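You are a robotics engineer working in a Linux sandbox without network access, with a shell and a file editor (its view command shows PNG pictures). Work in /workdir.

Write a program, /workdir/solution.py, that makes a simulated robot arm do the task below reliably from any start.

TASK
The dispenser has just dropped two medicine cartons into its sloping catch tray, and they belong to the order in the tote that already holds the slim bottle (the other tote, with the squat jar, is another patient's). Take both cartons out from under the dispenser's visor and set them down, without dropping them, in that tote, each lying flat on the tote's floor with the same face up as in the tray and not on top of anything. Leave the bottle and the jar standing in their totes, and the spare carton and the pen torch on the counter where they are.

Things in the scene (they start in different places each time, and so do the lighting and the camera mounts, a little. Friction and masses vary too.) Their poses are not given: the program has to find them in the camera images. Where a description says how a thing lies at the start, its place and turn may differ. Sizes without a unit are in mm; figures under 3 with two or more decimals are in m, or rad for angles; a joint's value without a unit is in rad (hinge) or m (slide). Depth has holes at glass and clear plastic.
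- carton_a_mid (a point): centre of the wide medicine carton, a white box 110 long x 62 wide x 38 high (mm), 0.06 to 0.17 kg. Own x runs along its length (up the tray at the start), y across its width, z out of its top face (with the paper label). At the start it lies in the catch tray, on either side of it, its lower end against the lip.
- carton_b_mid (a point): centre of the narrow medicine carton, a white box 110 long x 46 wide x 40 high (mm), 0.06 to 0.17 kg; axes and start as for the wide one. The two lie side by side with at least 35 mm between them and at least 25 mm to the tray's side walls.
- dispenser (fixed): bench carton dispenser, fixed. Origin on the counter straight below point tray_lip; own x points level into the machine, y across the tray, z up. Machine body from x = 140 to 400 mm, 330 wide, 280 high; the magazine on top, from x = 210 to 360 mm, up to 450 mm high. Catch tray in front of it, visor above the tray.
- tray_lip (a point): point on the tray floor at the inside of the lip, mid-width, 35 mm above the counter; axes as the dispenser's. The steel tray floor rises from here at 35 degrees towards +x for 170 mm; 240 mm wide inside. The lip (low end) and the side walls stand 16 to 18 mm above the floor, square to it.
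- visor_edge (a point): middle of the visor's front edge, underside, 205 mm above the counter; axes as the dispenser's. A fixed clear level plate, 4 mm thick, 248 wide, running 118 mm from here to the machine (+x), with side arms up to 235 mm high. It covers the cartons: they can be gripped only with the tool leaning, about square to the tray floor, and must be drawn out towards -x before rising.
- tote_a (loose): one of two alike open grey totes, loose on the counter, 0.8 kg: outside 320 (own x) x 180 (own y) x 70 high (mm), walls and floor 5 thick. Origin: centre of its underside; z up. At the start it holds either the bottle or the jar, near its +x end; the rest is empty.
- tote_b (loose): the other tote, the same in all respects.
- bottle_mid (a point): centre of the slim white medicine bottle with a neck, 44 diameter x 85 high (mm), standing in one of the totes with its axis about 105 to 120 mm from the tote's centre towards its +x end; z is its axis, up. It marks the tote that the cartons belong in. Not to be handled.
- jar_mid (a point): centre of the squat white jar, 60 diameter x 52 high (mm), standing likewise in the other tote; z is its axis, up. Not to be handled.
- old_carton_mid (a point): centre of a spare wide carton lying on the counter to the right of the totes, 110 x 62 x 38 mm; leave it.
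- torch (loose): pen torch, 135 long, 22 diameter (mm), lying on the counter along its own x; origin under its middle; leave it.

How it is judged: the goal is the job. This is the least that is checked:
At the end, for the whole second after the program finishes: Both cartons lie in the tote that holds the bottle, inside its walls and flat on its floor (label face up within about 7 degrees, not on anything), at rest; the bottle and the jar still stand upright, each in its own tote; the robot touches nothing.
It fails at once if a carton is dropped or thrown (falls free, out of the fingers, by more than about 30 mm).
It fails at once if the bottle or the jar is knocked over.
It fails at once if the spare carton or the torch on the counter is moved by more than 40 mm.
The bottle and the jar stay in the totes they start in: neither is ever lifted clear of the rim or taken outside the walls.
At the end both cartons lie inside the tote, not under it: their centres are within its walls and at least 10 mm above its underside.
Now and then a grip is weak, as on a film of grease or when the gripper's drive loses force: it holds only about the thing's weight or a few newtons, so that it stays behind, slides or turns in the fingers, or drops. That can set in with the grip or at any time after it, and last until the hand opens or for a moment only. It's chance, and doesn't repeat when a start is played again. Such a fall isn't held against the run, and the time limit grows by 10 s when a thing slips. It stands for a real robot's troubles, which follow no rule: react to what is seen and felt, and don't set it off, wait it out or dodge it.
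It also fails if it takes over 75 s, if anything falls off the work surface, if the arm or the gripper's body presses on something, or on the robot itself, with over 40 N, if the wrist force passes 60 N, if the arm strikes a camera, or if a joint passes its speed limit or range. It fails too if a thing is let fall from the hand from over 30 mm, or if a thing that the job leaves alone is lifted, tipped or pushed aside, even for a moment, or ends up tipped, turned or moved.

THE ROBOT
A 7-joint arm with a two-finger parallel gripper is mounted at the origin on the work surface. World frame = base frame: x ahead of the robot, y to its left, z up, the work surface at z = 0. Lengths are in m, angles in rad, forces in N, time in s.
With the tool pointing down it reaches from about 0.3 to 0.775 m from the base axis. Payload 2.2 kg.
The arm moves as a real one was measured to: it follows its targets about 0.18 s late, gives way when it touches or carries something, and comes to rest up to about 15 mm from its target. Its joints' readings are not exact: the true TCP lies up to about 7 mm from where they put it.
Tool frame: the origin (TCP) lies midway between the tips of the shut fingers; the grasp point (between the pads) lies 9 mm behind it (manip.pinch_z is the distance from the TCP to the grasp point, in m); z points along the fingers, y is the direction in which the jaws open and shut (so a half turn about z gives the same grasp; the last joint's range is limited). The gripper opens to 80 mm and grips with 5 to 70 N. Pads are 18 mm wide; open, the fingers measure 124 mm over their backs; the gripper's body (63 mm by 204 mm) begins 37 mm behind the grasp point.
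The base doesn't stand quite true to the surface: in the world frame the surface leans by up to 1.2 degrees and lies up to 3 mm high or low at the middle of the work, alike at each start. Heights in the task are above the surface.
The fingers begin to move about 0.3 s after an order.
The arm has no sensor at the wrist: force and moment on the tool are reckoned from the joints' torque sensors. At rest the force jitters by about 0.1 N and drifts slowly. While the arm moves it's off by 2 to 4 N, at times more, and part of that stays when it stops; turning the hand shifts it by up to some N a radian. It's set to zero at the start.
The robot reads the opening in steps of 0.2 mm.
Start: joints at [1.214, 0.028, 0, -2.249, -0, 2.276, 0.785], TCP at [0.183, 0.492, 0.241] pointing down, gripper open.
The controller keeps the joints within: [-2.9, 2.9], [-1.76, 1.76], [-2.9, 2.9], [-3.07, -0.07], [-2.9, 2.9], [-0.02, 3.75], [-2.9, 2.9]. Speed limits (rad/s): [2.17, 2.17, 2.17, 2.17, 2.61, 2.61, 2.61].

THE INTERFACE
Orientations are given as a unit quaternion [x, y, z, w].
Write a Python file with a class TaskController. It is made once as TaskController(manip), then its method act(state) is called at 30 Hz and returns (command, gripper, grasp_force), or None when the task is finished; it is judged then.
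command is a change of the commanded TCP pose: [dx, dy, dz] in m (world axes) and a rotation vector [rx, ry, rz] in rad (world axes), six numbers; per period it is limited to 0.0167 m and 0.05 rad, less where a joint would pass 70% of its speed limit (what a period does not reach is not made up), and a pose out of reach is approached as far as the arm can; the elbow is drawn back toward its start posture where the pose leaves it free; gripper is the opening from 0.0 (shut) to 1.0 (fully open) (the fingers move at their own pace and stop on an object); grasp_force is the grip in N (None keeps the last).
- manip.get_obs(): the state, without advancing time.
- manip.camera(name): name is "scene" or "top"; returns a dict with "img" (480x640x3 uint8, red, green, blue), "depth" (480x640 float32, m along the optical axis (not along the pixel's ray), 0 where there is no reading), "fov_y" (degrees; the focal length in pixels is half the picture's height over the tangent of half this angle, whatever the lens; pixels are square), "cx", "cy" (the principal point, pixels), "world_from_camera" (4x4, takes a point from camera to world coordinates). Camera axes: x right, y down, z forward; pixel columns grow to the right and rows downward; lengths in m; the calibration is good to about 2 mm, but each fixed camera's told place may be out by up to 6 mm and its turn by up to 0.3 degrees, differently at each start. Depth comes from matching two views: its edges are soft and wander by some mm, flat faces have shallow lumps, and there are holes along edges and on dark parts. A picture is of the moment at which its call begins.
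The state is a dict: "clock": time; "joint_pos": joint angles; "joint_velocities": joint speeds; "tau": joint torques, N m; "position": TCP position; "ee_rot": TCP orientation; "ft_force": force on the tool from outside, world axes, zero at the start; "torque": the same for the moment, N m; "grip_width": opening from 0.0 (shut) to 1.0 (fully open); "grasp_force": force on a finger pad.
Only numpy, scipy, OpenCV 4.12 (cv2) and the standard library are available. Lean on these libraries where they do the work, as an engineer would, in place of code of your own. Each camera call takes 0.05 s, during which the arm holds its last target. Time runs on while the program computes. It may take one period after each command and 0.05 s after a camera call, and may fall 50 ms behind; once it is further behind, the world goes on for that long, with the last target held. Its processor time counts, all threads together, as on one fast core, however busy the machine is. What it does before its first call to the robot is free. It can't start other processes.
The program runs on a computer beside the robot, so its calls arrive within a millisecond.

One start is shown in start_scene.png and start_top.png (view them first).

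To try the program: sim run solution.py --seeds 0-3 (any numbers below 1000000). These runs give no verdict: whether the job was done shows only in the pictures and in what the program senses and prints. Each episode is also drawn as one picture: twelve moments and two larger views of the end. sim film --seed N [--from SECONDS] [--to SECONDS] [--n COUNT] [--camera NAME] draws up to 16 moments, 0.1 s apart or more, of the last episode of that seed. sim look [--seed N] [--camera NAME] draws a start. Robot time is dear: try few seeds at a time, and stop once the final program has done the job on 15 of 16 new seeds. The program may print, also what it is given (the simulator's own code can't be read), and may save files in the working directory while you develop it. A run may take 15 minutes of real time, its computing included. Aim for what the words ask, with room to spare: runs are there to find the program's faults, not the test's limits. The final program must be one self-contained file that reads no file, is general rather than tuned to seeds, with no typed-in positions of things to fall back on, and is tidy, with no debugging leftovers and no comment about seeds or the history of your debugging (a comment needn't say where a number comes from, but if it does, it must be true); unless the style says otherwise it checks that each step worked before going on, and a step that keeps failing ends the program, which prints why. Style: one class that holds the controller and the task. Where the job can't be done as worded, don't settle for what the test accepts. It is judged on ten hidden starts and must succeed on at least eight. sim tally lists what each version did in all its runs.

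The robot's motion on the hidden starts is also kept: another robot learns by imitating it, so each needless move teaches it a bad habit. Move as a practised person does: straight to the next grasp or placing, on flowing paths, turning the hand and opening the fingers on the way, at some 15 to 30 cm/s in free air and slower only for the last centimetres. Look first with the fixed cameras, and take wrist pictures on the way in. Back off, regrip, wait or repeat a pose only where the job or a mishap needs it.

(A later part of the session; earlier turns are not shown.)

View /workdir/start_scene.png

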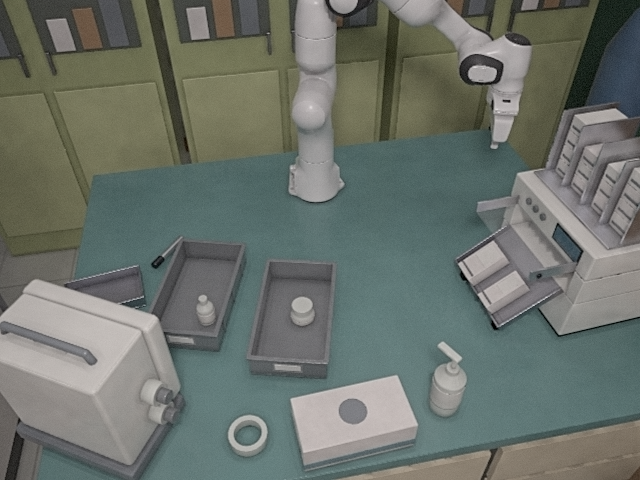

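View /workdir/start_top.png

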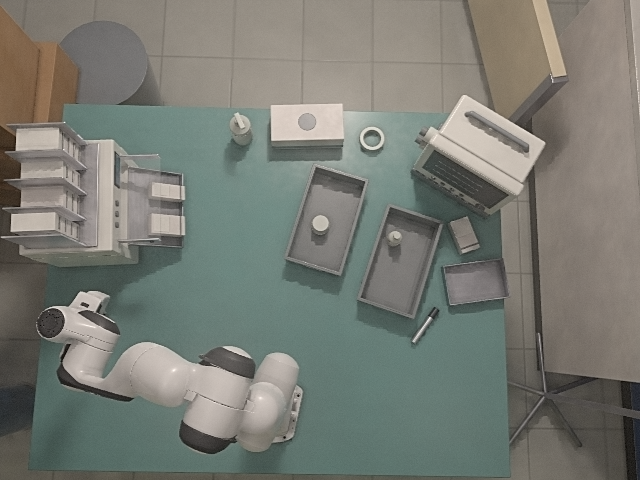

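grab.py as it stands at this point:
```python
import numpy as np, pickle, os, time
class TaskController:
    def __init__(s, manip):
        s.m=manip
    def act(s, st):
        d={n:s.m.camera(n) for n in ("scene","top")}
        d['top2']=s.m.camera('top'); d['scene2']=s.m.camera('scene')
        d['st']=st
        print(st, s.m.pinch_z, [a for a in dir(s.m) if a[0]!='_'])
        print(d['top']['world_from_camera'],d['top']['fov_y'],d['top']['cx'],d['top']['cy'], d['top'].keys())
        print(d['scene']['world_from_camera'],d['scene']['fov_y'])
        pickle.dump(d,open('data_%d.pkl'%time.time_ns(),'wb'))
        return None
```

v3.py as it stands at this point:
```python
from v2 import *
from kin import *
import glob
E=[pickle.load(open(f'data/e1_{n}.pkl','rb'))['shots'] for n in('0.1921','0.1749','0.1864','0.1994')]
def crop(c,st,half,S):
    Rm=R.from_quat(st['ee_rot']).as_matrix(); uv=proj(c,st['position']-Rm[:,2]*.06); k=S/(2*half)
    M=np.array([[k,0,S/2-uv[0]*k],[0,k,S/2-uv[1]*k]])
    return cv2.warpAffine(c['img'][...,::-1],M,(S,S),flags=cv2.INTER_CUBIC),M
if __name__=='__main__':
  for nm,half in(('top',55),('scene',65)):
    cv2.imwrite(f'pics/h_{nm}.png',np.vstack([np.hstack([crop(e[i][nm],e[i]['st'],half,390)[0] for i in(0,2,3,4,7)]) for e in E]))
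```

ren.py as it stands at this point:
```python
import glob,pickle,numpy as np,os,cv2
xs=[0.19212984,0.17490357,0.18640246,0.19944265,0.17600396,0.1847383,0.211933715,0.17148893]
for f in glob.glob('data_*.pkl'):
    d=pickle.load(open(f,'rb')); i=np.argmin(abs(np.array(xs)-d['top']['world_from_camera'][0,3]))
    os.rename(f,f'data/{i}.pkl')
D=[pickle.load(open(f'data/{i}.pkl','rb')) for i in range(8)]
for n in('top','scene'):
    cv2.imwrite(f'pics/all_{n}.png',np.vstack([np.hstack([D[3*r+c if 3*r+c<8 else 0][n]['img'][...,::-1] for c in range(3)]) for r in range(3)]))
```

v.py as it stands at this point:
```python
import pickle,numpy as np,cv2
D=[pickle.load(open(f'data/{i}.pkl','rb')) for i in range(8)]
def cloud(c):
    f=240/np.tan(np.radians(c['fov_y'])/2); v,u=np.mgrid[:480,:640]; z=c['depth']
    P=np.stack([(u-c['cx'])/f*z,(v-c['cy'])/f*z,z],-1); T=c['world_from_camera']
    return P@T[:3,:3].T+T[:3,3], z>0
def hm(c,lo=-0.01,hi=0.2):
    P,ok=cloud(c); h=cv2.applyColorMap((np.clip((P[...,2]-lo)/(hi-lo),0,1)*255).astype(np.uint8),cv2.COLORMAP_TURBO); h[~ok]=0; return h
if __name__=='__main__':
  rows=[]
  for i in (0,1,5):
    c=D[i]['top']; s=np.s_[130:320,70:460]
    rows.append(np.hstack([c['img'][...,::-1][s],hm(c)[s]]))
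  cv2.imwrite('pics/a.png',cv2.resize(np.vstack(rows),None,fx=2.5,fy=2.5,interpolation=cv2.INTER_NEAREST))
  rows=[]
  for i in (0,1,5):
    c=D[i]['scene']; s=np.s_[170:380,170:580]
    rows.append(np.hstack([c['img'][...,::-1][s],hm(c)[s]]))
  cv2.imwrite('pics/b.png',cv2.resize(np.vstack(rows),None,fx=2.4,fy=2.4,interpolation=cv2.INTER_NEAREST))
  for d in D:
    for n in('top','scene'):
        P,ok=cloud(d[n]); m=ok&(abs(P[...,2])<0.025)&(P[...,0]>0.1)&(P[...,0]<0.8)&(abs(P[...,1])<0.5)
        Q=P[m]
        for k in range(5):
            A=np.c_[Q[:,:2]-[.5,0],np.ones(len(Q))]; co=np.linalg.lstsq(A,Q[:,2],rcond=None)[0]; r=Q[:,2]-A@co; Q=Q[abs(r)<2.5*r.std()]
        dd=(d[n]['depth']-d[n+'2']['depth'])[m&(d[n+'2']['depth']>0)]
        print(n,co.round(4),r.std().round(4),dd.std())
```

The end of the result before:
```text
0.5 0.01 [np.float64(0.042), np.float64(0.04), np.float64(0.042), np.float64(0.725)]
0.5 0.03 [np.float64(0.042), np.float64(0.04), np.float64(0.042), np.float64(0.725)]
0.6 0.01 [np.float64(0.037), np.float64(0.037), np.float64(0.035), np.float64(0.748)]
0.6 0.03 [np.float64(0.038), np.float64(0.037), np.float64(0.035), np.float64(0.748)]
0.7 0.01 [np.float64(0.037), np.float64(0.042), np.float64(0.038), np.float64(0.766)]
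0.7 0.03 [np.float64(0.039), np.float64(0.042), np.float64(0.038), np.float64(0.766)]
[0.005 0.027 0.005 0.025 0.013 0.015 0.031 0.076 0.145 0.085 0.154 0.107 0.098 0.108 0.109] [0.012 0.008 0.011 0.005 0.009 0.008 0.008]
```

```bash
cd /workdir; cat > grab.py <<'E'
import numpy as np, pickle
class TaskController:
    def __init__(s, manip):
        s.m=manip
    def act(s, st):
        d={n+k:s.m.camera(n) for k in('','2') for n in ("scene","top")}
        d['st']=st; key='%.5f'%d['top']['world_from_camera'][0,3]
        print('KEY',key)
        pickle.dump(d,open('data/g_%s.pkl'%key,'wb'))
E
sim run grab.py --seeds 8-31 > g.log; paste <(grep -oP '^seed \K\d+(?=: )' g.log) <(grep -oP 'KEY \K.*' g.log) | while read s k; do mv data/g_$k.pkl data/$s.pkl; done; ls data
cat > m1.py <<'E'
from v3 import *
from scipy.optimize import least_squares
np.set_printoptions(precision=2,suppress=True,linewidth=160)
def blob(c,P,rad=12):
    uv=proj(c,P); u0,v0=np.round(uv).astype(int)-rad-8; S=2*(rad+8)+1
    g=c['img'][v0:v0+S,u0:u0+S].astype(np.float32).mean(2)
    if g.shape!=(S,S): return None
    bg=cv2.morphologyEx(cv2.GaussianBlur(g,(0,0),.7),cv2.MORPH_CLOSE,np.ones((7,7))); dk=1-g/bg
    n,l,st,ce=cv2.connectedComponentsWithStats((dk>.4).astype(np.uint8)); best=None
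    for k in range(1,n):
        if 8<st[k,4]<60:
            d=np.linalg.norm(ce[k]+[u0,v0]-uv)
            if d<rad and(best is None or d<best[0]): best=(d,k)
    if best is None: return None
    w=np.clip(dk-.2,0,None)*cv2.dilate((l==best[1]).astype(np.uint8),np.ones((3,3))); v,u=np.mgrid[:S,:S]
    return np.array([(w*u).sum(),(w*v).sum()])/w.sum()+[u0,v0]
# initial guess from the crops
ms=[]
for e,a,b in zip(E,((178,113),(167,518-390),(183,891-780),(190,1297-1170)),((226,125),(222,529-390),(223,915-780),(217,1310-1170))):
    s=e[0];st=s['st'];uv={}
    for nm,h,p in(('top',55,a),('scene',65,b)):
        M=crop(s[nm],st,h,390)[1]; uv[nm]=(np.array(p)-M[:,2])/M[0,0]
    P=least_squares(lambda P:np.r_[proj(s['top'],P)-uv['top'],proj(s['scene'],P)-uv['scene']],st['position']).x
    ms.append(R.from_quat(st['ee_rot']).inv().apply(P-st['position']));print(ms[-1]*1e3)
m0=np.mean(ms,0); obs=[]
for i,e in enumerate(E):
    for j,s in enumerate(e):
        P=s['st']['position']+R.from_quat(s['st']['ee_rot']).apply(m0); t=''
        for k,nm in enumerate(('top','scene')):
            b=blob(s[nm],P,8); t+=' %s'%(None if b is None else b-proj(s[nm],P))
            if b is not None: obs.append((i,j,k,b))
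        print(i,j,t)
def res(x,sq):
    m=x[:3];X=x[3:].reshape(4,19);r=[]
    for i,j,k,b in obs:
        c=dict(E[i][j][('top','scene')[k]]);T=c['world_from_camera'].copy();d=X[i,6*k:6*k+6]
        T[:3,3]+=d[:3]*.003;T[:3,:3]=R.from_rotvec(d[3:]*.0025).as_matrix()@T[:3,:3];c['world_from_camera']=T
        H=fk(E[i][j]['st']['joint_pos']+X[i,12:]*sq)[0]; r.append((proj(c,H[:3,:3]@m+H[:3,3])-b)/.2)
    return np.r_[np.ravel(r),X.ravel()]
for sq in(0,.004):
    s=least_squares(res,np.r_[m0,np.zeros(76)],args=(sq,),loss='soft_l1',x_scale=np.r_[[.003]*3,np.ones(76)],max_nfev=30)
    r=s.fun[:2*len(obs)].reshape(-1,2)*.2; print(s.x[:3]*1e3,np.median(abs(r)),r.std());print(s.x[3:].reshape(4,19))
for o,a in zip(obs,r):
    if abs(a).max()>.35:print(o[:3],a)
E
python3 m1.py
```

```text
0.pkl
1.pkl
10.pkl
11.pkl
12.pkl
13.pkl
14.pkl
15.pkl
16.pkl
17.pkl
18.pkl
19.pkl
2.pkl
20.pkl
21.pkl
22.pkl
23.pkl
24.pkl
25.pkl
26.pkl
27.pkl
28.pkl
29.pkl
3.pkl
30.pkl
31.pkl
4.pkl
5.pkl
6.pkl
7.pkl
8.pkl
9.pkl
e1_0.1749.pkl
e1_0.1864.pkl
e1_0.1921.pkl
e1_0.1994.pkl
[  -2.23   63.34 -163.77]
[   5.28   48.02 -141.38]
[   0.98   63.54 -152.64]
[  -4.07   55.49 -143.62]
0 0  [-0.09 -2.01] [ 0.44 -3.65]
0 1  [-0.31 -2.07] [ 0.55 -3.84]
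0 2  [ 0.27 -1.63] [-0.33 -3.65]
0 3  [ 0.33 -1.5 ] [-0.28 -3.67]
0 4  [ 0.02 -1.28] [-0.2  -3.64]
0 5  [-0.05 -1.4 ] [-0.37 -3.6 ]
0 6  [-0.73 -0.94] [ 0.48 -3.77]
0 7  [-0.55 -0.98] [ 0.45 -3.36]
0 8  [ 3.6  -0.82] [ 0.79 -3.39]
0 9  None [-0.45 -2.93]
1 0  [-3.51  2.51] [-0.9   1.72]
1 1  [-3.47  2.33] [-0.76  1.79]
1 2  [-4.69  2.45] [0.11 1.72]
1 3  [-4.31  2.53] [-0.27  1.39]
1 4  [-4.79  2.55] [-0.23  1.59]
1 5  [-4.58  2.45] [0.05 1.65]
1 6  [-3.89  2.92] [-0.    1.82]
1 7  [-3.94  2.6 ] [0.2  2.11]
1 8  [4.02 5.76] [0.83 2.28]
1 9  None [-0.04  2.26]
2 0  [ 0.11 -2.53] [0.56 0.1 ]
2 1  [-0.29 -2.49] [0.91 0.29]
2 2  [-0.6  -2.19] [1.8  0.34]
2 3  [-0.53 -2.16] [ 1.56 -0.05]
2 4  [-0.88 -2.32] [1.91 0.06]
2 5  [-0.73 -2.27] [1.69 0.38]
2 6  [-0.52 -2.17] [1.76 0.34]
2 7  [-0.2  -2.27] [1.77 0.42]
2 8  None [2.66 0.8 ]
2 9  None [1.9  0.59]
3 0  [2.54 0.36] [-1.91  1.88]
3 1  [1.82 0.22] [-0.65  1.57]
3 2  [1.32 0.1 ] [-0.17  1.22]
3 3  [1.89 0.3 ] [-0.8   1.24]
3 4  [1.33 0.08] [-0.54  1.32]
3 5  [ 1.39 -0.  ] [-0.23  1.25]
3 6  [1.8  0.48] [-0.48  1.05]
3 7  [1.74 0.31] [-0.19  1.56]
3 8  None [0.17 1.53]
3 9  None [-0.36  1.47]
[   0.07   58.12 -149.71] 0.09816774394025174 0.8101457536362825
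[[-0.56 -0.34  0.23 -0.06  0.2   1.52  0.44 -0.17  0.66 -0.73 -2.93 -0.14 -0.    0.   -0.   -0.    0.    0.    0.  ]
 [ 0.93 -0.03  0.84 -2.86 -1.04 -0.27  0.02 -1.08  1.83 -0.3   0.07 -1.25 -0.    0.    0.    0.    0.   -0.    0.  ]
 [-0.85 -0.19  0.96 -0.28  1.02 -0.32  0.89 -1.6   1.87 -1.27 -0.35 -0.81  0.    0.   -0.    0.   -0.   -0.    0.  ]
 [ 0.41  0.38  0.56  0.92  0.24 -0.6   0.84 -1.8   1.23  0.81  0.4  -1.51  0.    0.    0.    0.    0.    0.    0.  ]]
[   0.22   57.94 -150.1 ] 0.07729118772900279 0.8246751591746808
[[-0.44 -0.43  0.24 -0.35  0.65  0.88  0.07 -0.13 -0.13 -1.45 -2.34 -0.31 -0.21 -0.01  0.06 -0.97  2.56  1.3  -0.44]
 [ 1.47  0.05 -0.11 -2.69 -0.26  0.05 -0.54  0.15  1.24 -0.33 -0.31 -0.23  0.04  0.33  0.39 -0.6   0.03 -2.75  0.01]
 [-0.76  0.04 -0.39 -0.28  1.3   0.39  0.1  -0.44  0.58 -1.21 -0.12 -0.07  0.36  0.18  0.3  -1.01 -0.05 -0.36  0.12]
 [ 0.33  0.63 -0.25  1.    0.35  0.44  0.04 -0.38  0.75  1.11  0.12 -0.42  0.52 -0.01  0.35 -0.73  0.75  0.01  0.28]]
(0, 6, 1) [-0.18  0.37]
(0, 8, 0) [-4.25 -0.15]
(0, 9, 1) [ 0.95 -0.39]
(1, 2, 0) [0.35 0.13]
(1, 4, 0) [ 0.43 -0.02]
(1, 8, 0) [-8.36 -3.19]
(1, 9, 1) [ 0.19 -0.45]
(2, 7, 0) [-0.42  0.01]
(3, 6, 1) [0.01 0.37]
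```

```bash
cd /workdir; cat > p_head.py <<'E'
"""Move two cartons from a dispenser's catch tray into the tote that holds the bottle.

The two fixed cameras are first brought into agreement on the totes' rims. From then on
everything is reckoned in the counter's frame, and the arm's own position error is taken
out by sighting a black mark on the wrist. A hand pose is [x, y, z, yaw, lean].
"""
import cv2
import numpy as np
from scipy import ndimage
from scipy.optimize import least_squares
from scipy.spatial.transform import Rotation

cv2.setNumThreads(1)

CAMERAS = ("top", "scene")
CARTONS = {"wide": np.array([0.110, 0.062, 0.038]), "narrow": np.array([0.110, 0.046, 0.040])}
SLOPE, LIP_Z = np.radians(35), 0.035
VISOR_X, VISOR_Z, VISOR_SIZE = 0.022, 0.205, np.array([0.118, 0.248])
TOTE_INSIDE, RIM_WIDTH, RIM_Z, FLOOR_Z = np.array([0.310, 0.170]), 0.010, 0.070, 0.005
BOTTLE_RADIUS, SHOULDER_Z = 0.022, 0.060
MARK = np.array([0.0, 0.058, -0.150])       # black mark on the wrist, in the tool frame


class TaskController:
E
cat > p_geo.py <<'E'
    # ------------------------------------------------------------------ geometry

    @staticmethod
    def _frame(x, y, yaw, z=0.0):
        """Level frame(s) as 4x4 matrices; the arguments may be arrays."""
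        x, y, yaw, z = np.broadcast_arrays(x, y, yaw, z)
        frame = np.tile(np.eye(4), x.shape + (1, 1))
        frame[..., 0, 0] = frame[..., 1, 1] = np.cos(yaw)
        frame[..., 1, 0], frame[..., 0, 1] = np.sin(yaw), -np.sin(yaw)
        frame[..., :3, 3] = np.stack([x, y, z], -1)
        return frame

    @staticmethod
    def _rigid(shift, rotvec):
        frame = np.eye(4)
        frame[:3, :3], frame[:3, 3] = Rotation.from_rotvec(rotvec).as_matrix(), shift
        return frame

    @staticmethod
    def _apply(frame, points):
        """Points taken out of a frame, or out of each of a stack of frames."""
        shift = frame[:3, 3] if frame.ndim == 2 else frame[:, None, :3, 3]
        return points @ np.swapaxes(frame[..., :3, :3], -1, -2) + shift

    @staticmethod
    def _grid(*axes):
        """All combinations of the axes' values, one to a row."""
        return np.stack(np.meshgrid(*axes, indexing="ij"), -1).reshape(-1, len(axes))

    @staticmethod
    def _outline(size, z, piece=0.03):
        """A level rectangle as short anticlockwise segments, and their outward normals."""
        corners = np.array([[1, -1], [1, 1], [-1, 1], [-1, -1], [1, -1]]) * size[:2] / 2
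        segments, normals = [], []
        for a, b in zip(corners, corners[1:]):
            length = np.linalg.norm(b - a)
            knots = np.linspace([*a, z], [*b, z], max(round(length / piece), 2) + 1)
            segments += list(zip(knots, knots[1:]))
            normals += [np.array([b[1] - a[1], a[0] - b[0], 0]) / length] * (len(knots) - 1)
        return np.array(segments), np.array(normals)

    # ------------------------------------------------------------------ pictures

    def _view(self, name, shots=1):
        """The mean of a few pictures. Its "pale" image sets white and grey off from the counter."""
        frames = [self.manip.camera(name) for _ in range(shots)]
        first = frames[0]
        red, green, _ = cv2.split(sum(f["img"].astype(np.float32) for f in frames) / shots)
        readings = sum((f["depth"] > 0).astype(np.float32) for f in frames)
        return {"grey": (red + green) / 2, "pale": 2 * red - green,
                "depth": sum(f["depth"] for f in frames) / np.maximum(readings, 1),
                "focal": red.shape[0] / 2 / np.tan(np.radians(first["fov_y"]) / 2),
                "centre": np.array([first["cx"], first["cy"]]),
                "pose": self.camera_poses.get(name, first["world_from_camera"])}

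    @staticmethod
    def _project(view, points):
        local = (points - view["pose"][:3, 3]) @ view["pose"][:3, :3]
        return local[..., :2] / local[..., 2:] * view["focal"] + view["centre"]

    @staticmethod
    def _rays(view, pixels):
        flat = (pixels - view["centre"]) / view["focal"]
        return flat @ view["pose"][:3, :2].T + view["pose"][:3, 2]

    @staticmethod
    def _sample(image, pixels):
        return ndimage.map_coordinates(image, [pixels[..., 1], pixels[..., 0]], order=1, mode="nearest")

    def _cloud(self, view):
        """The point seen at each pixel; NaN where there is no depth."""
        pixels = np.dstack(np.indices(view["depth"].shape)[::-1])
        depth = np.where(view["depth"] > 0, view["depth"], np.nan)
        return view["pose"][:3, 3] + self._rays(view, pixels) * depth[..., None]

    def _rectangles(self, view, mask, z, size):
        """[x, y, yaw] of the mask's patches that are about `size` large at height z, best first."""
        found = []
        for contour in cv2.findContours(mask, cv2.RETR_LIST, cv2.CHAIN_APPROX_SIMPLE)[0]:
            if cv2.contourArea(contour) < 500:
                continue
            rays, eye = self._rays(view, contour[:, 0]), view["pose"][:3, 3]
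            points = eye[:2] + rays[:, :2] * (z - eye[2]) / rays[:, 2:]
            centre, sides, angle = cv2.minAreaRect(points.astype(np.float32))
            if (sides[0] > sides[1]) != (size[0] > size[1]):
                sides, angle = sides[::-1], angle + 90
            misfit = np.abs(sides - size).sum()
            if misfit < 0.07:
                found.append((misfit, *centre, np.radians(angle)))
        return [np.array(f[1:]) for f in sorted(found)]

    def _contrast(self, view, frames, bright, dark):
        """For each frame, how clearly the model's bright points outshine their dark partners."""
        bright, dark = (self._sample(view["pale"], self._project(view, self._apply(frames, p)))
                        for p in (bright, dark))
        return np.tanh((bright - dark) / 30).mean(-1)

    def _edges(self, view, segments, channel="pale", reach=2.0):
        """Find the steps (bright on the left) near the segments: indices, pixels, pixel normals."""
        ends = self._project(view, segments)
        along = ends[:, 1] - ends[:, 0]
        normals = along[:, ::-1] * [1, -1] / np.linalg.norm(along, axis=1, keepdims=True)
        offsets = np.arange(-reach - 0.75, reach + 0.8, 0.25)
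        pixels = (ends[:, None, None, 0] + along[:, None, None] * np.linspace(0.1, 0.9, 8)[:, None, None]
                  + normals[:, None, None] * offsets[:, None])
        profile = self._sample(view[channel], pixels).mean(1)
        step = profile[:, 6:] - profile[:, :-6]
        peak = step.argmax(1)
        good = np.flatnonzero((step.max(1) > 10) & (peak > 0) & (peak < step.shape[1] - 1))
        weights = np.maximum(step[good] - 0.7 * step[good].max(1, keepdims=True), 0)
        shift = weights @ offsets[3:-3] / weights.sum(1)
        return good, ends[good].mean(1) + normals[good] * shift[:, None], normals[good]

    def _edge_misfit(self, view, segments, edges):
        """Distances of the segments from their edges, in units of the edges' noise."""
        good, pixels, normals = edges
        return ((self._project(view, segments[good].mean(1)) - pixels) * normals).sum(1) / 0.4

    def _refine(self, view, base, place, segments, channel="pale", reach=2.0):
        """Fit a model's [x, y, yaw] on the plane `base` to the edges in one view."""
        def model(p):
            return self._apply(base @ self._frame(*p), segments)

        spread = np.array([0.004, 0.004, 0.04])
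        for _ in range(2):
            edges, prior = self._edges(view, model(place), channel, reach), place
            place = least_squares(lambda p: np.r_[self._edge_misfit(view, model(p), edges), (p - prior) / spread],
                                  prior, loss="cauchy", x_scale=spread, max_nfev=8).x
        return place

    # ------------------------------------------------------------------ the scene

    def _survey(self):
        """Calibrate the cameras and find the totes, the bottle, the dispenser and the cartons."""
        views = {name: self._view(name, 2) for name in CAMERAS}
        top = views["top"]
        clouds = {name: self._cloud(view) for name, view in views.items()}
        planes = {name: self._counter_plane(cloud) for name, cloud in clouds.items()}
        height = clouds["top"] @ [-planes["top"][0], -planes["top"][1], 1] - planes["top"][2]
        height = cv2.medianBlur(np.nan_to_num(height, nan=0.05).astype(np.float32), 3)
        floors = cv2.morphologyEx((height < 0.022).astype(np.uint8), cv2.MORPH_OPEN, np.ones((5, 5)))
        totes = self._rectangles(top, floors, RIM_Z, TOTE_INSIDE - 0.01)[:2]
        if len(totes) < 2:
            raise RuntimeError("the two totes were not found")
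        totes = self._calibrate(views, planes, totes)

        clouds = {name: self._cloud(view) for name, view in views.items()}
        for cloud in clouds.values():
            cloud[..., 2] -= cloud[..., :2] @ (plane := self._counter_plane(cloud))[:2] + plane[2]
        self._find_bottle(top, clouds, totes)
        self._find_dispenser(top, clouds["top"])
        self.cartons = self._find_in_tray(top, list(CARTONS))
        if len(self.cartons) < len(CARTONS):
            raise RuntimeError("the two cartons were not found in the tray")
        return views, clouds

    @staticmethod
    def _counter_plane(cloud):
        """[a, b, c] of z = a x + b y + c, fitted to the bare counter within reach."""
        points = cloud[::3, ::3].reshape(-1, 3)
        points = points[(np.abs(points - [0.45, 0, 0]) < [0.4, 0.55, 0.035]).all(1)]
        for _ in range(5):
            terms = np.c_[points[:, :2], np.ones(len(points))]
            plane = np.linalg.lstsq(terms, points[:, 2], rcond=None)[0]
            misfit = points[:, 2] - terms @ plane
            points = points[np.abs(misfit) < 2.2 * misfit.std()]
        return plane

    def _calibrate(self, views, planes, totes):
        """Fit the counter, both cameras and both totes to the rims; returns the totes' frames."""
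        rim = np.r_[self._outline(TOTE_INSIDE + 2 * RIM_WIDTH, RIM_Z)[0],
                    self._outline(TOTE_INSIDE, RIM_Z)[0][:, ::-1]]
        crest, outward = self._outline(TOTE_INSIDE + RIM_WIDTH, RIM_Z)
        crest, outward = np.tile(crest.mean(1), (2, 1)), np.r_[outward, -outward]

        def match(view, tote, reach, turns):
            steps = np.linspace(-reach, reach, round(reach / 0.00125) + 1)
            places = tote + self._grid(steps, steps, turns)
            return places[self._contrast(view, self._frame(*places.T), crest, crest + 0.009 * outward).argmax()]

        totes = [match(views["top"], tote, 0.0125, np.radians(np.arange(-4, 5))) for tote in totes]
        seen = {"top": totes, "scene": [match(views["scene"], tote, 0.04, [0]) for tote in totes]}
        edges = {name: self._edges(views[name], np.concatenate([self._apply(self._frame(*t), rim) for t in seen[name]]))
                 for name in CAMERAS}
        told = {name: view["pose"] for name, view in views.items()}
        middle = np.mean(totes, 0) * [1, 1, 0]
        spread = np.r_[np.tile([0.003] * 3 + [0.0025] * 3, 2), 0.003, 0.02, 0.02, [0.03] * 6]

        def unpack(unknowns):
            """Sets the counter and the views' poses; returns the totes' frames and their rims."""
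            x = unknowns * spread
            self.counter = self._rigid(middle + [0, 0, x[12]], [*x[13:15], 0]) @ self._rigid(-middle, [0, 0, 0])
            for name, error in zip(CAMERAS, x[:12].reshape(2, 6)):
                views[name]["pose"] = np.linalg.solve(self.counter, told[name] @ self._rigid(error[:3], error[3:]))
            frames = self._frame(*(totes + x[15:].reshape(2, 3)).T)
            return frames, self._apply(frames, rim.reshape(-1, 3)).reshape(-1, 2, 3)

        def misfit(unknowns):
            rims, parts = unpack(unknowns)[1], [unknowns]
            for name, view in views.items():
                up = view["pose"][:3, :3] @ told[name][:3, :3].T @ [-planes[name][0], -planes[name][1], 1]
                parts += [np.arcsinh(self._edge_misfit(view, rims, edges[name])), up[:2] / 0.002]
            return np.concatenate(parts)

        unknowns = np.zeros(len(spread))
        for _ in range(2):
            unknowns = least_squares(misfit, unknowns, max_nfev=10).x
            frames, rims = unpack(unknowns)
            edges = {name: self._edges(view, rims, reach=1.5) for name, view in views.items()}
        for name, view in views.items():
            if np.sum(np.abs(self._edge_misfit(view, rims, edges[name])) < 2) < 0.3 * len(rims):
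                raise RuntimeError(f"the totes' rims do not fit in the {name} camera")
            self.camera_poses[name] = view["pose"]
        self.dbg = unknowns, [np.sum(np.abs(self._edge_misfit(v, rims, edges[n])) < 2)/len(rims) for n, v in views.items()], rims #DBG
        return frames

    def _find_bottle(self, top, clouds, totes):
        """Pick the tote with the taller thing in it, and find where that thing stands."""
        tallest = []
        for tote in totes:
            inside = []
            for cloud in clouds.values():
                points = self._apply(np.linalg.inv(tote), cloud[cloud[..., 2] > 0.03])
                inside.append(points[(np.abs(points) < [*(TOTE_INSIDE / 2 - 0.015), 0.11]).all(1)])
            if len(inside[0]) < 30:
                raise RuntimeError("a tote looks empty")
            spot = np.median(inside[0][:, :2], 0)
            points = np.concatenate(inside)
            points = points[np.linalg.norm(points[:, :2] - spot, axis=1) < 0.022]
            tallest.append((np.percentile(points[:, 2], 92), spot, tote))
        (low, _, _), (high, spot, self.tote) = sorted(tallest, key=lambda t: t[0])
        if high - low < 0.006:
            raise RuntimeError("the bottle cannot be told from the jar")
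        angles = np.linspace(0, 2 * np.pi, 32, endpoint=False)
        outward = np.c_[np.cos(angles), np.sin(angles), 0 * angles]
        eye = self._apply(np.linalg.inv(self.tote), top["pose"][:3, 3])
        outline = outward * BOTTLE_RADIUS
        outline[:, 2] = np.where(outward[:, :2] @ (eye[:2] - spot) > 0, FLOOR_Z, SHOULDER_Z)
        spots = spot + self._grid(*[np.linspace(-0.012, 0.012, 25)] * 2)
        score = self._contrast(top, self.tote @ self._frame(*spots.T, 0),
                               outline - 0.003 * outward, outline + 0.003 * outward)
        self.bottle = spots[score.argmax()]
        self.dbg2 = low, high, self.bottle - spot, score.max() #DBG

    def _find_dispenser(self, top, cloud):
        """The clear visor shows as a rectangular hole in the depth picture."""
        hole = cv2.morphologyEx((top["depth"] == 0).astype(np.uint8), cv2.MORPH_OPEN, np.ones((11, 11)))
        visors = self._rectangles(top, hole, VISOR_Z, VISOR_SIZE)
        if not visors:
            raise RuntimeError("the dispenser's visor was not found")
        visor = visors[0]
        around = self._apply(np.linalg.inv(self._frame(*visor)), cloud[cloud[..., 2] > 0.25])
        if np.median(around[(np.abs(around[:, :2]) < [0.12, 0.1]).all(1), 0]) < 0:
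            visor[2] += np.pi
        top["hole"] = cv2.GaussianBlur(100 * (top["depth"] == 0).astype(np.float32), (0, 0), 0.8)
        segments, outward = self._outline(VISOR_SIZE, VISOR_Z)
        visor = self._refine(top, np.eye(4), visor, segments[outward[:, 0] < 0.5], "hole", 4.0)
        self.dispenser = self._frame(*visor) @ self._frame(-VISOR_X - VISOR_SIZE[0] / 2, 0, 0)
        self.tray = self.dispenser @ self._rigid([0, 0, LIP_Z], [0, -SLOPE, 0])

    def _match_carton(self, view, base, size, places):
        """How well a carton lying on the plane `base` fits the picture at each [x, y, yaw]."""
        segments, outward = self._outline(size, size[2], 0.015)
        points, frames = segments.mean(1), base @ self._frame(*places.T)
        eye = np.linalg.inv(frames)[:, :3] @ view["pose"][:, 3]
        side_seen = eye @ outward.T > (points * outward).sum(1)
        beyond = points + 0.003 * outward - side_seen[..., None] * [0, 0, size[2]]
        return self._contrast(view, frames, points - 0.003 * outward, beyond)

    def _fit_carton(self, view, base, size, place):
        """The frame of a carton's underside, fitted to those top edges that hide what is behind."""
        segments, outward = self._outline(size, size[2], 0.02)
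        eye = self._apply(np.linalg.inv(base @ self._frame(*place)), view["pose"][:3, 3])
        clean = outward @ eye < 0.06 * eye[2]
        if base is self.tray:
            clean |= outward[:, 0] < -0.5
        return base @ self._frame(*self._refine(view, base, place, segments[clean]))

    def _find_in_tray(self, top, names):
        """Frames of the named cartons, which lie side by side against the tray's lip."""
        places = self._grid(np.arange(0.051, 0.060, 0.002), np.arange(-0.1, 0.1, 0.002), np.radians([-4, 0, 4]))
        scores = [self._match_carton(top, self.tray, CARTONS[name], places) for name in names]
        left = places[:, 1] > 0
        choices = [[np.where(side, score, -1).argmax() for side, score in zip(sides, scores)]
                   for sides in ((left, ~left), (~left, left))]
        best = max(choices, key=lambda choice: sum(score[i] for score, i in zip(scores, choice)))
        self.dbg3 = [[round(s[i], 2) for s, i in zip(scores, c)] for c in choices] #DBG
        return {name: self._fit_carton(top, self.tray, CARTONS[name], places[i])
                for name, score, i in zip(names, scores, best) if score[i] > 0.3}
E
cat > t1.py <<'E'
import pickle,time,sys
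exec(open('p_head.py').read()+open('p_geo.py').read())
np.set_printoptions(precision=1,suppress=True,linewidth=200)
class M:
    def __init__(s,d): s.d=d;s.k={}
    def camera(s,n): s.k[n]=s.k.get(n,0)+1; return s.d[n+('' if s.k[n]%2 else '2')]
U=[];out=[];ims=[]
for i in range(32):
    c=TaskController(); c.manip=M(pickle.load(open(f'data/{i}.pkl','rb'))); c.camera_poses={}
    t=time.process_time()
    try: views,cl=c._survey()
    except RuntimeError as e: print(i,e); continue
    t=time.process_time()-t; U.append(c.dbg[0][:15])
    ca=[np.linalg.solve(c.tray,f) for f in c.cartons.values()]
    print(i,'%.2f'%t,np.array(c.dbg[1])*100,'lo/hi',np.array(c.dbg2[:2])*1e3,c.dbg2[2]*1e3,'%.2f'%c.dbg2[3],'B',c.bottle*1e3,np.array(c.dbg3).ravel()*100,*[np.r_[f[:2,3]*1e3,np.degrees(f[1,0])] for f in ca])
    out.append(dict(seed=i,disp=c.dispenser,tote=c.tote,bottle=c.bottle,cartons=c.cartons))
    im=cv2.resize(c.manip.d['top']['img'][...,::-1],None,fx=3,fy=3,interpolation=cv2.INTER_CUBIC)
    def dr(P,col):
        for u in (c._project(views['top'],P.reshape(-1,3))+.5)*3-.5: cv2.circle(im,tuple(np.round(u).astype(int)),1,col,-1)
    dr(c.dbg[2],(0,255,255)); a=np.linspace(0,6.28,16); dr(c._apply(c.tote,np.c_[c.bottle[0]+.022*np.cos(a),c.bottle[1]+.022*np.sin(a),0*a+.04]),(0,0,255))
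    for (n,f),col in zip(c.cartons.items(),((255,0,0),(0,0,255))): dr(c._apply(f,c._outline(CARTONS[n],CARTONS[n][2],.015)[0]),col)
    ims.append(im[420:930,360:1330])
U=np.array(U);np.set_printoptions(precision=2);print(U.mean(0),U.std(0),sep='\n');pickle.dump(out,open('scenes.pkl','wb'))
cv2.imwrite('pics/a.png',cv2.resize(np.vstack([np.hstack(ims[8+r*3:11+r*3]) for r in range(8)]),None,fx=.62,fy=.62,interpolation=cv2.INTER_AREA))
E
OMP_NUM_THREADS=1 python3 t1.py
```

View /workdir/pics/a.png

```text
0 0.20 [91.7 88.6] lo/hi [56. 78.] [ 6. -4.] 0.83 B [ 87.6 -32.6] [74. 66. 99. 99.] [ 55.  -55.4  -0.1] [55.2 62.3 -0. ]
1 0.21 [97.  82.6] lo/hi [59.3 81.5] [-3. -2.] 0.73 B [-64.   43.1] [96. 99. 65. 66.] [55.  57.4  0.1] [ 54.9 -54.3  -0. ]
2 0.19 [93.2 94.7] lo/hi [62.8 81.1] [ 8. -4.] 0.63 B [ 82.7 -30.4] [97. 98. 71. 72.] [54.6 61.2 -0.1] [ 54.7 -57.6  -0. ]
3 0.18 [100.   94.7] lo/hi [56.9 79.7] [ 1. -3.] 0.62 B [-78.   22.5] [99. 97. 79. 73.] [55.  57.7 -0. ] [ 55.6 -51.1   0.3]
4 0.19 [100.   87.1] lo/hi [58.4 78.1] [-5.  1.] 0.93 B [-113.6  -14.1] [57. 66. 97. 97.] [ 54.9 -49.8   0.1] [55.2 56.9  0. ]
5 0.20 [87.9 87.9] lo/hi [58.  79.4] [8. 0.] 0.84 B [-28.7 -12.7] [99. 99. 61. 69.] [55.3 54.5 -0. ] [ 55.2 -62.6  -0.1]
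6 0.20 [99.2 91.7] lo/hi [59.2 79.2] [-2.  1.] 0.87 B [-42.5 -10.2] [95. 94. 61. 65.] [54.7 59.4 -0.1] [ 54.9 -52.8  -0.5]
7 0.19 [91.7 84.1] lo/hi [58.9 80.2] [ 5. -2.] 0.81 B [74.8 24.5] [ 63.  67.  99. 100.] [ 55.3 -53.5   0.2] [55.  60.8  0.1]
8 0.19 [93.9 94.7] lo/hi [60.  80.5] [-2.  1.] 0.78 B [-67.3  -6.5] [49. 63. 64. 51.] [ 55.3 -82.4   0.3] [58.2 93.8  0.2]
9 0.20 [96.2 90.2] lo/hi [59.5 78. ] [-3.  3.] 0.94 B [113.1  46.9] [65. 65. 98. 98.] [ 54.8 -62.1  -0.1] [54.9 63.3  0.2]
10 0.20 [98.5 91.7] lo/hi [61.4 80.2] [-3. -7.] 0.75 B [98.  -0.3] [55. 66. 99. 94.] [ 55.1 -57.3  -0.1] [55.  52.  -0.1]
11 0.21 [89.4 84.8] lo/hi [59.1 80.1] [ 4. -4.] 0.90 B [32.8 -4.2] [57. 71. 99. 98.] [ 55.  -50.   -0.1] [54.9 62.9  0. ]
12 0.20 [91.7 78.8] lo/hi [57.2 76.2] [-4.  3.] 0.75 B [39.   5.4] [63. 79. 69. 64.] [53.1 39.  -4.5] [ 56.1 -50.8  -0. ]
13 0.19 [99.2 93.9] lo/hi [57.1 79.1] [7. 2.] 0.69 B [84.6 11.8] [99. 99. 64. 68.] [55.  62.8  0. ] [ 55.  -50.6  -0.3]
14 0.19 [96.2 96.2] lo/hi [56.3 78.7] [ 2. -6.] 0.84 B [-51.2 -42.5] [99. 98. 76. 68.] [54.4 57.1  0.1] [ 54.7 -57.1   0.3]
15 0.19 [96.2 89.4] lo/hi [57.7 79.4] [-2.  2.] 0.49 B [-79.3  29.2] [56. 64. 82. 86.] [ 54.7 -53.3  -0.2] [54.5 56.5  0.5]
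16 0.20 [95.5 78.8] lo/hi [57. 79.] [ 0. -4.] 0.74 B [-16.8  17.9] [51. 65. 62. 62.] [ 55.6 -66.1  -1.5] [ 58.9 100.2  -3.3]
17 0.19 [92.4 90.9] lo/hi [59.7 78.8] [-4.  0.] 0.85 B [-54.1  23. ] [ 57.  67. 100.  99.] [ 54.8 -52.3  -0.1] [54.9 56.2 -0.1]
18 0.19 [98.5 90.2] lo/hi [62.  76.6] [ 3. -4.] 0.83 B [72.   8.5] [90. 94. 58. 65.] [54.9 57.2 -0. ] [ 54.9 -56.6  -0.3]
19 0.20 [87.9 70.5] lo/hi [57.  80.1] [12. -4.] 0.70 B [71.5 12.5] [52. 62. 67. 68.] [ 55.  -60.4  -2.4] [55.2 59.5 -0.6]
20 0.20 [95.5 84.8] lo/hi [54.9 78.5] [-6. -6.] 0.81 B [-79.6  -5. ] [52. 61. 57. 48.] [57.3 84.2 -0.2] [  57.9 -100.2   -0.4]
21 0.19 [96.2 89.4] lo/hi [59.7 72.7] [ 2. -1.] 0.62 B [-86.1  41.5] [99. 98. 71. 70.] [54.3 65.8  0.2] [ 54.4 -47.1   0.1]
22 0.19 [96.2 71.2] lo/hi [59.  79.5] [-5. -5.] 0.66 B [66.1  0.6] [99. 97. 85. 71.] [54.8 64.2  0.1] [ 54.8 -60.8  -0.1]
23 0.18 [99.2 87.1] lo/hi [59.1 75.8] [-3. -4.] 0.79 B [-7.4 30.4] [98. 96. 74. 73.] [55.4 65.1  0.3] [ 55.7 -49.4  -0. ]
24 0.19 [95.5 86.4] lo/hi [56.6 78.8] [-6. -5.] 0.56 B [45.7  1.4] [60. 71. 98. 99.] [ 55.  -52.5  -0. ] [54.9 58.3 -0.2]
25 0.19 [91.7 99.2] lo/hi [57.9 79.9] [ 6. -1.] 0.57 B [ -0.1 -11.2] [98. 98. 82. 72.] [54.9 54.7  0.1] [ 55.1 -59.1  -0.3]
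26 0.19 [100.   86.4] lo/hi [64.3 82.6] [ 1. -6.] 0.95 B [97.1 46.2] [48. 69. 99. 97.] [ 54.8 -56.1   0.1] [54.7 56.9 -0.1]
27 0.19 [96.2 97.7] lo/hi [60.1 80.5] [-7.  1.] 0.69 B [ 94.1 -20.1] [63. 73. 96. 99.] [ 55.1 -58.8  -0. ] [55.2 60.8 -0.2]
28 0.19 [99.2 81.8] lo/hi [60.  78.9] [ 3. -4.] 0.92 B [ -6.3 -34. ] [99. 98. 74. 67.] [55.1 53.9 -0.1] [ 55.4 -56.5   0.1]
29 0.20 [100.   79.5] lo/hi [56.4 79.5] [-1. -5.] 0.75 B [-74.4   7.2] [56. 68. 95. 97.] [ 54.8 -62.5  -0.2] [55.  50.1 -0.1]
30 0.19 [98.5 96.2] lo/hi [59.3 79.1] [ 2. -4.] 0.73 B [60.4 19.5] [58. 91. 95. 83.] [ 55.1 -56.   -0.3] [55.4 63.7  0.3]
31 0.19 [96.2 80.3] lo/hi [63.4 80.4] [-3.  5.] 0.83 B [-90.3 -34. ] [51. 60. 64. 57.] [ 55.6 -80.9  -0. ] [57.5 99.4 -2.3]
[ 0.06 -0.43 -0.49 -0.04 -0.09 -0.09 -0.01 -0.63 -0.09 -0.11  0.01  0.14 -1.07  0.15  0.58]
[0.39 0.53 0.53 0.55 0.58 0.59 0.43 0.54 0.48 0.59 0.54 0.46 0.45 0.12 0.08]
```

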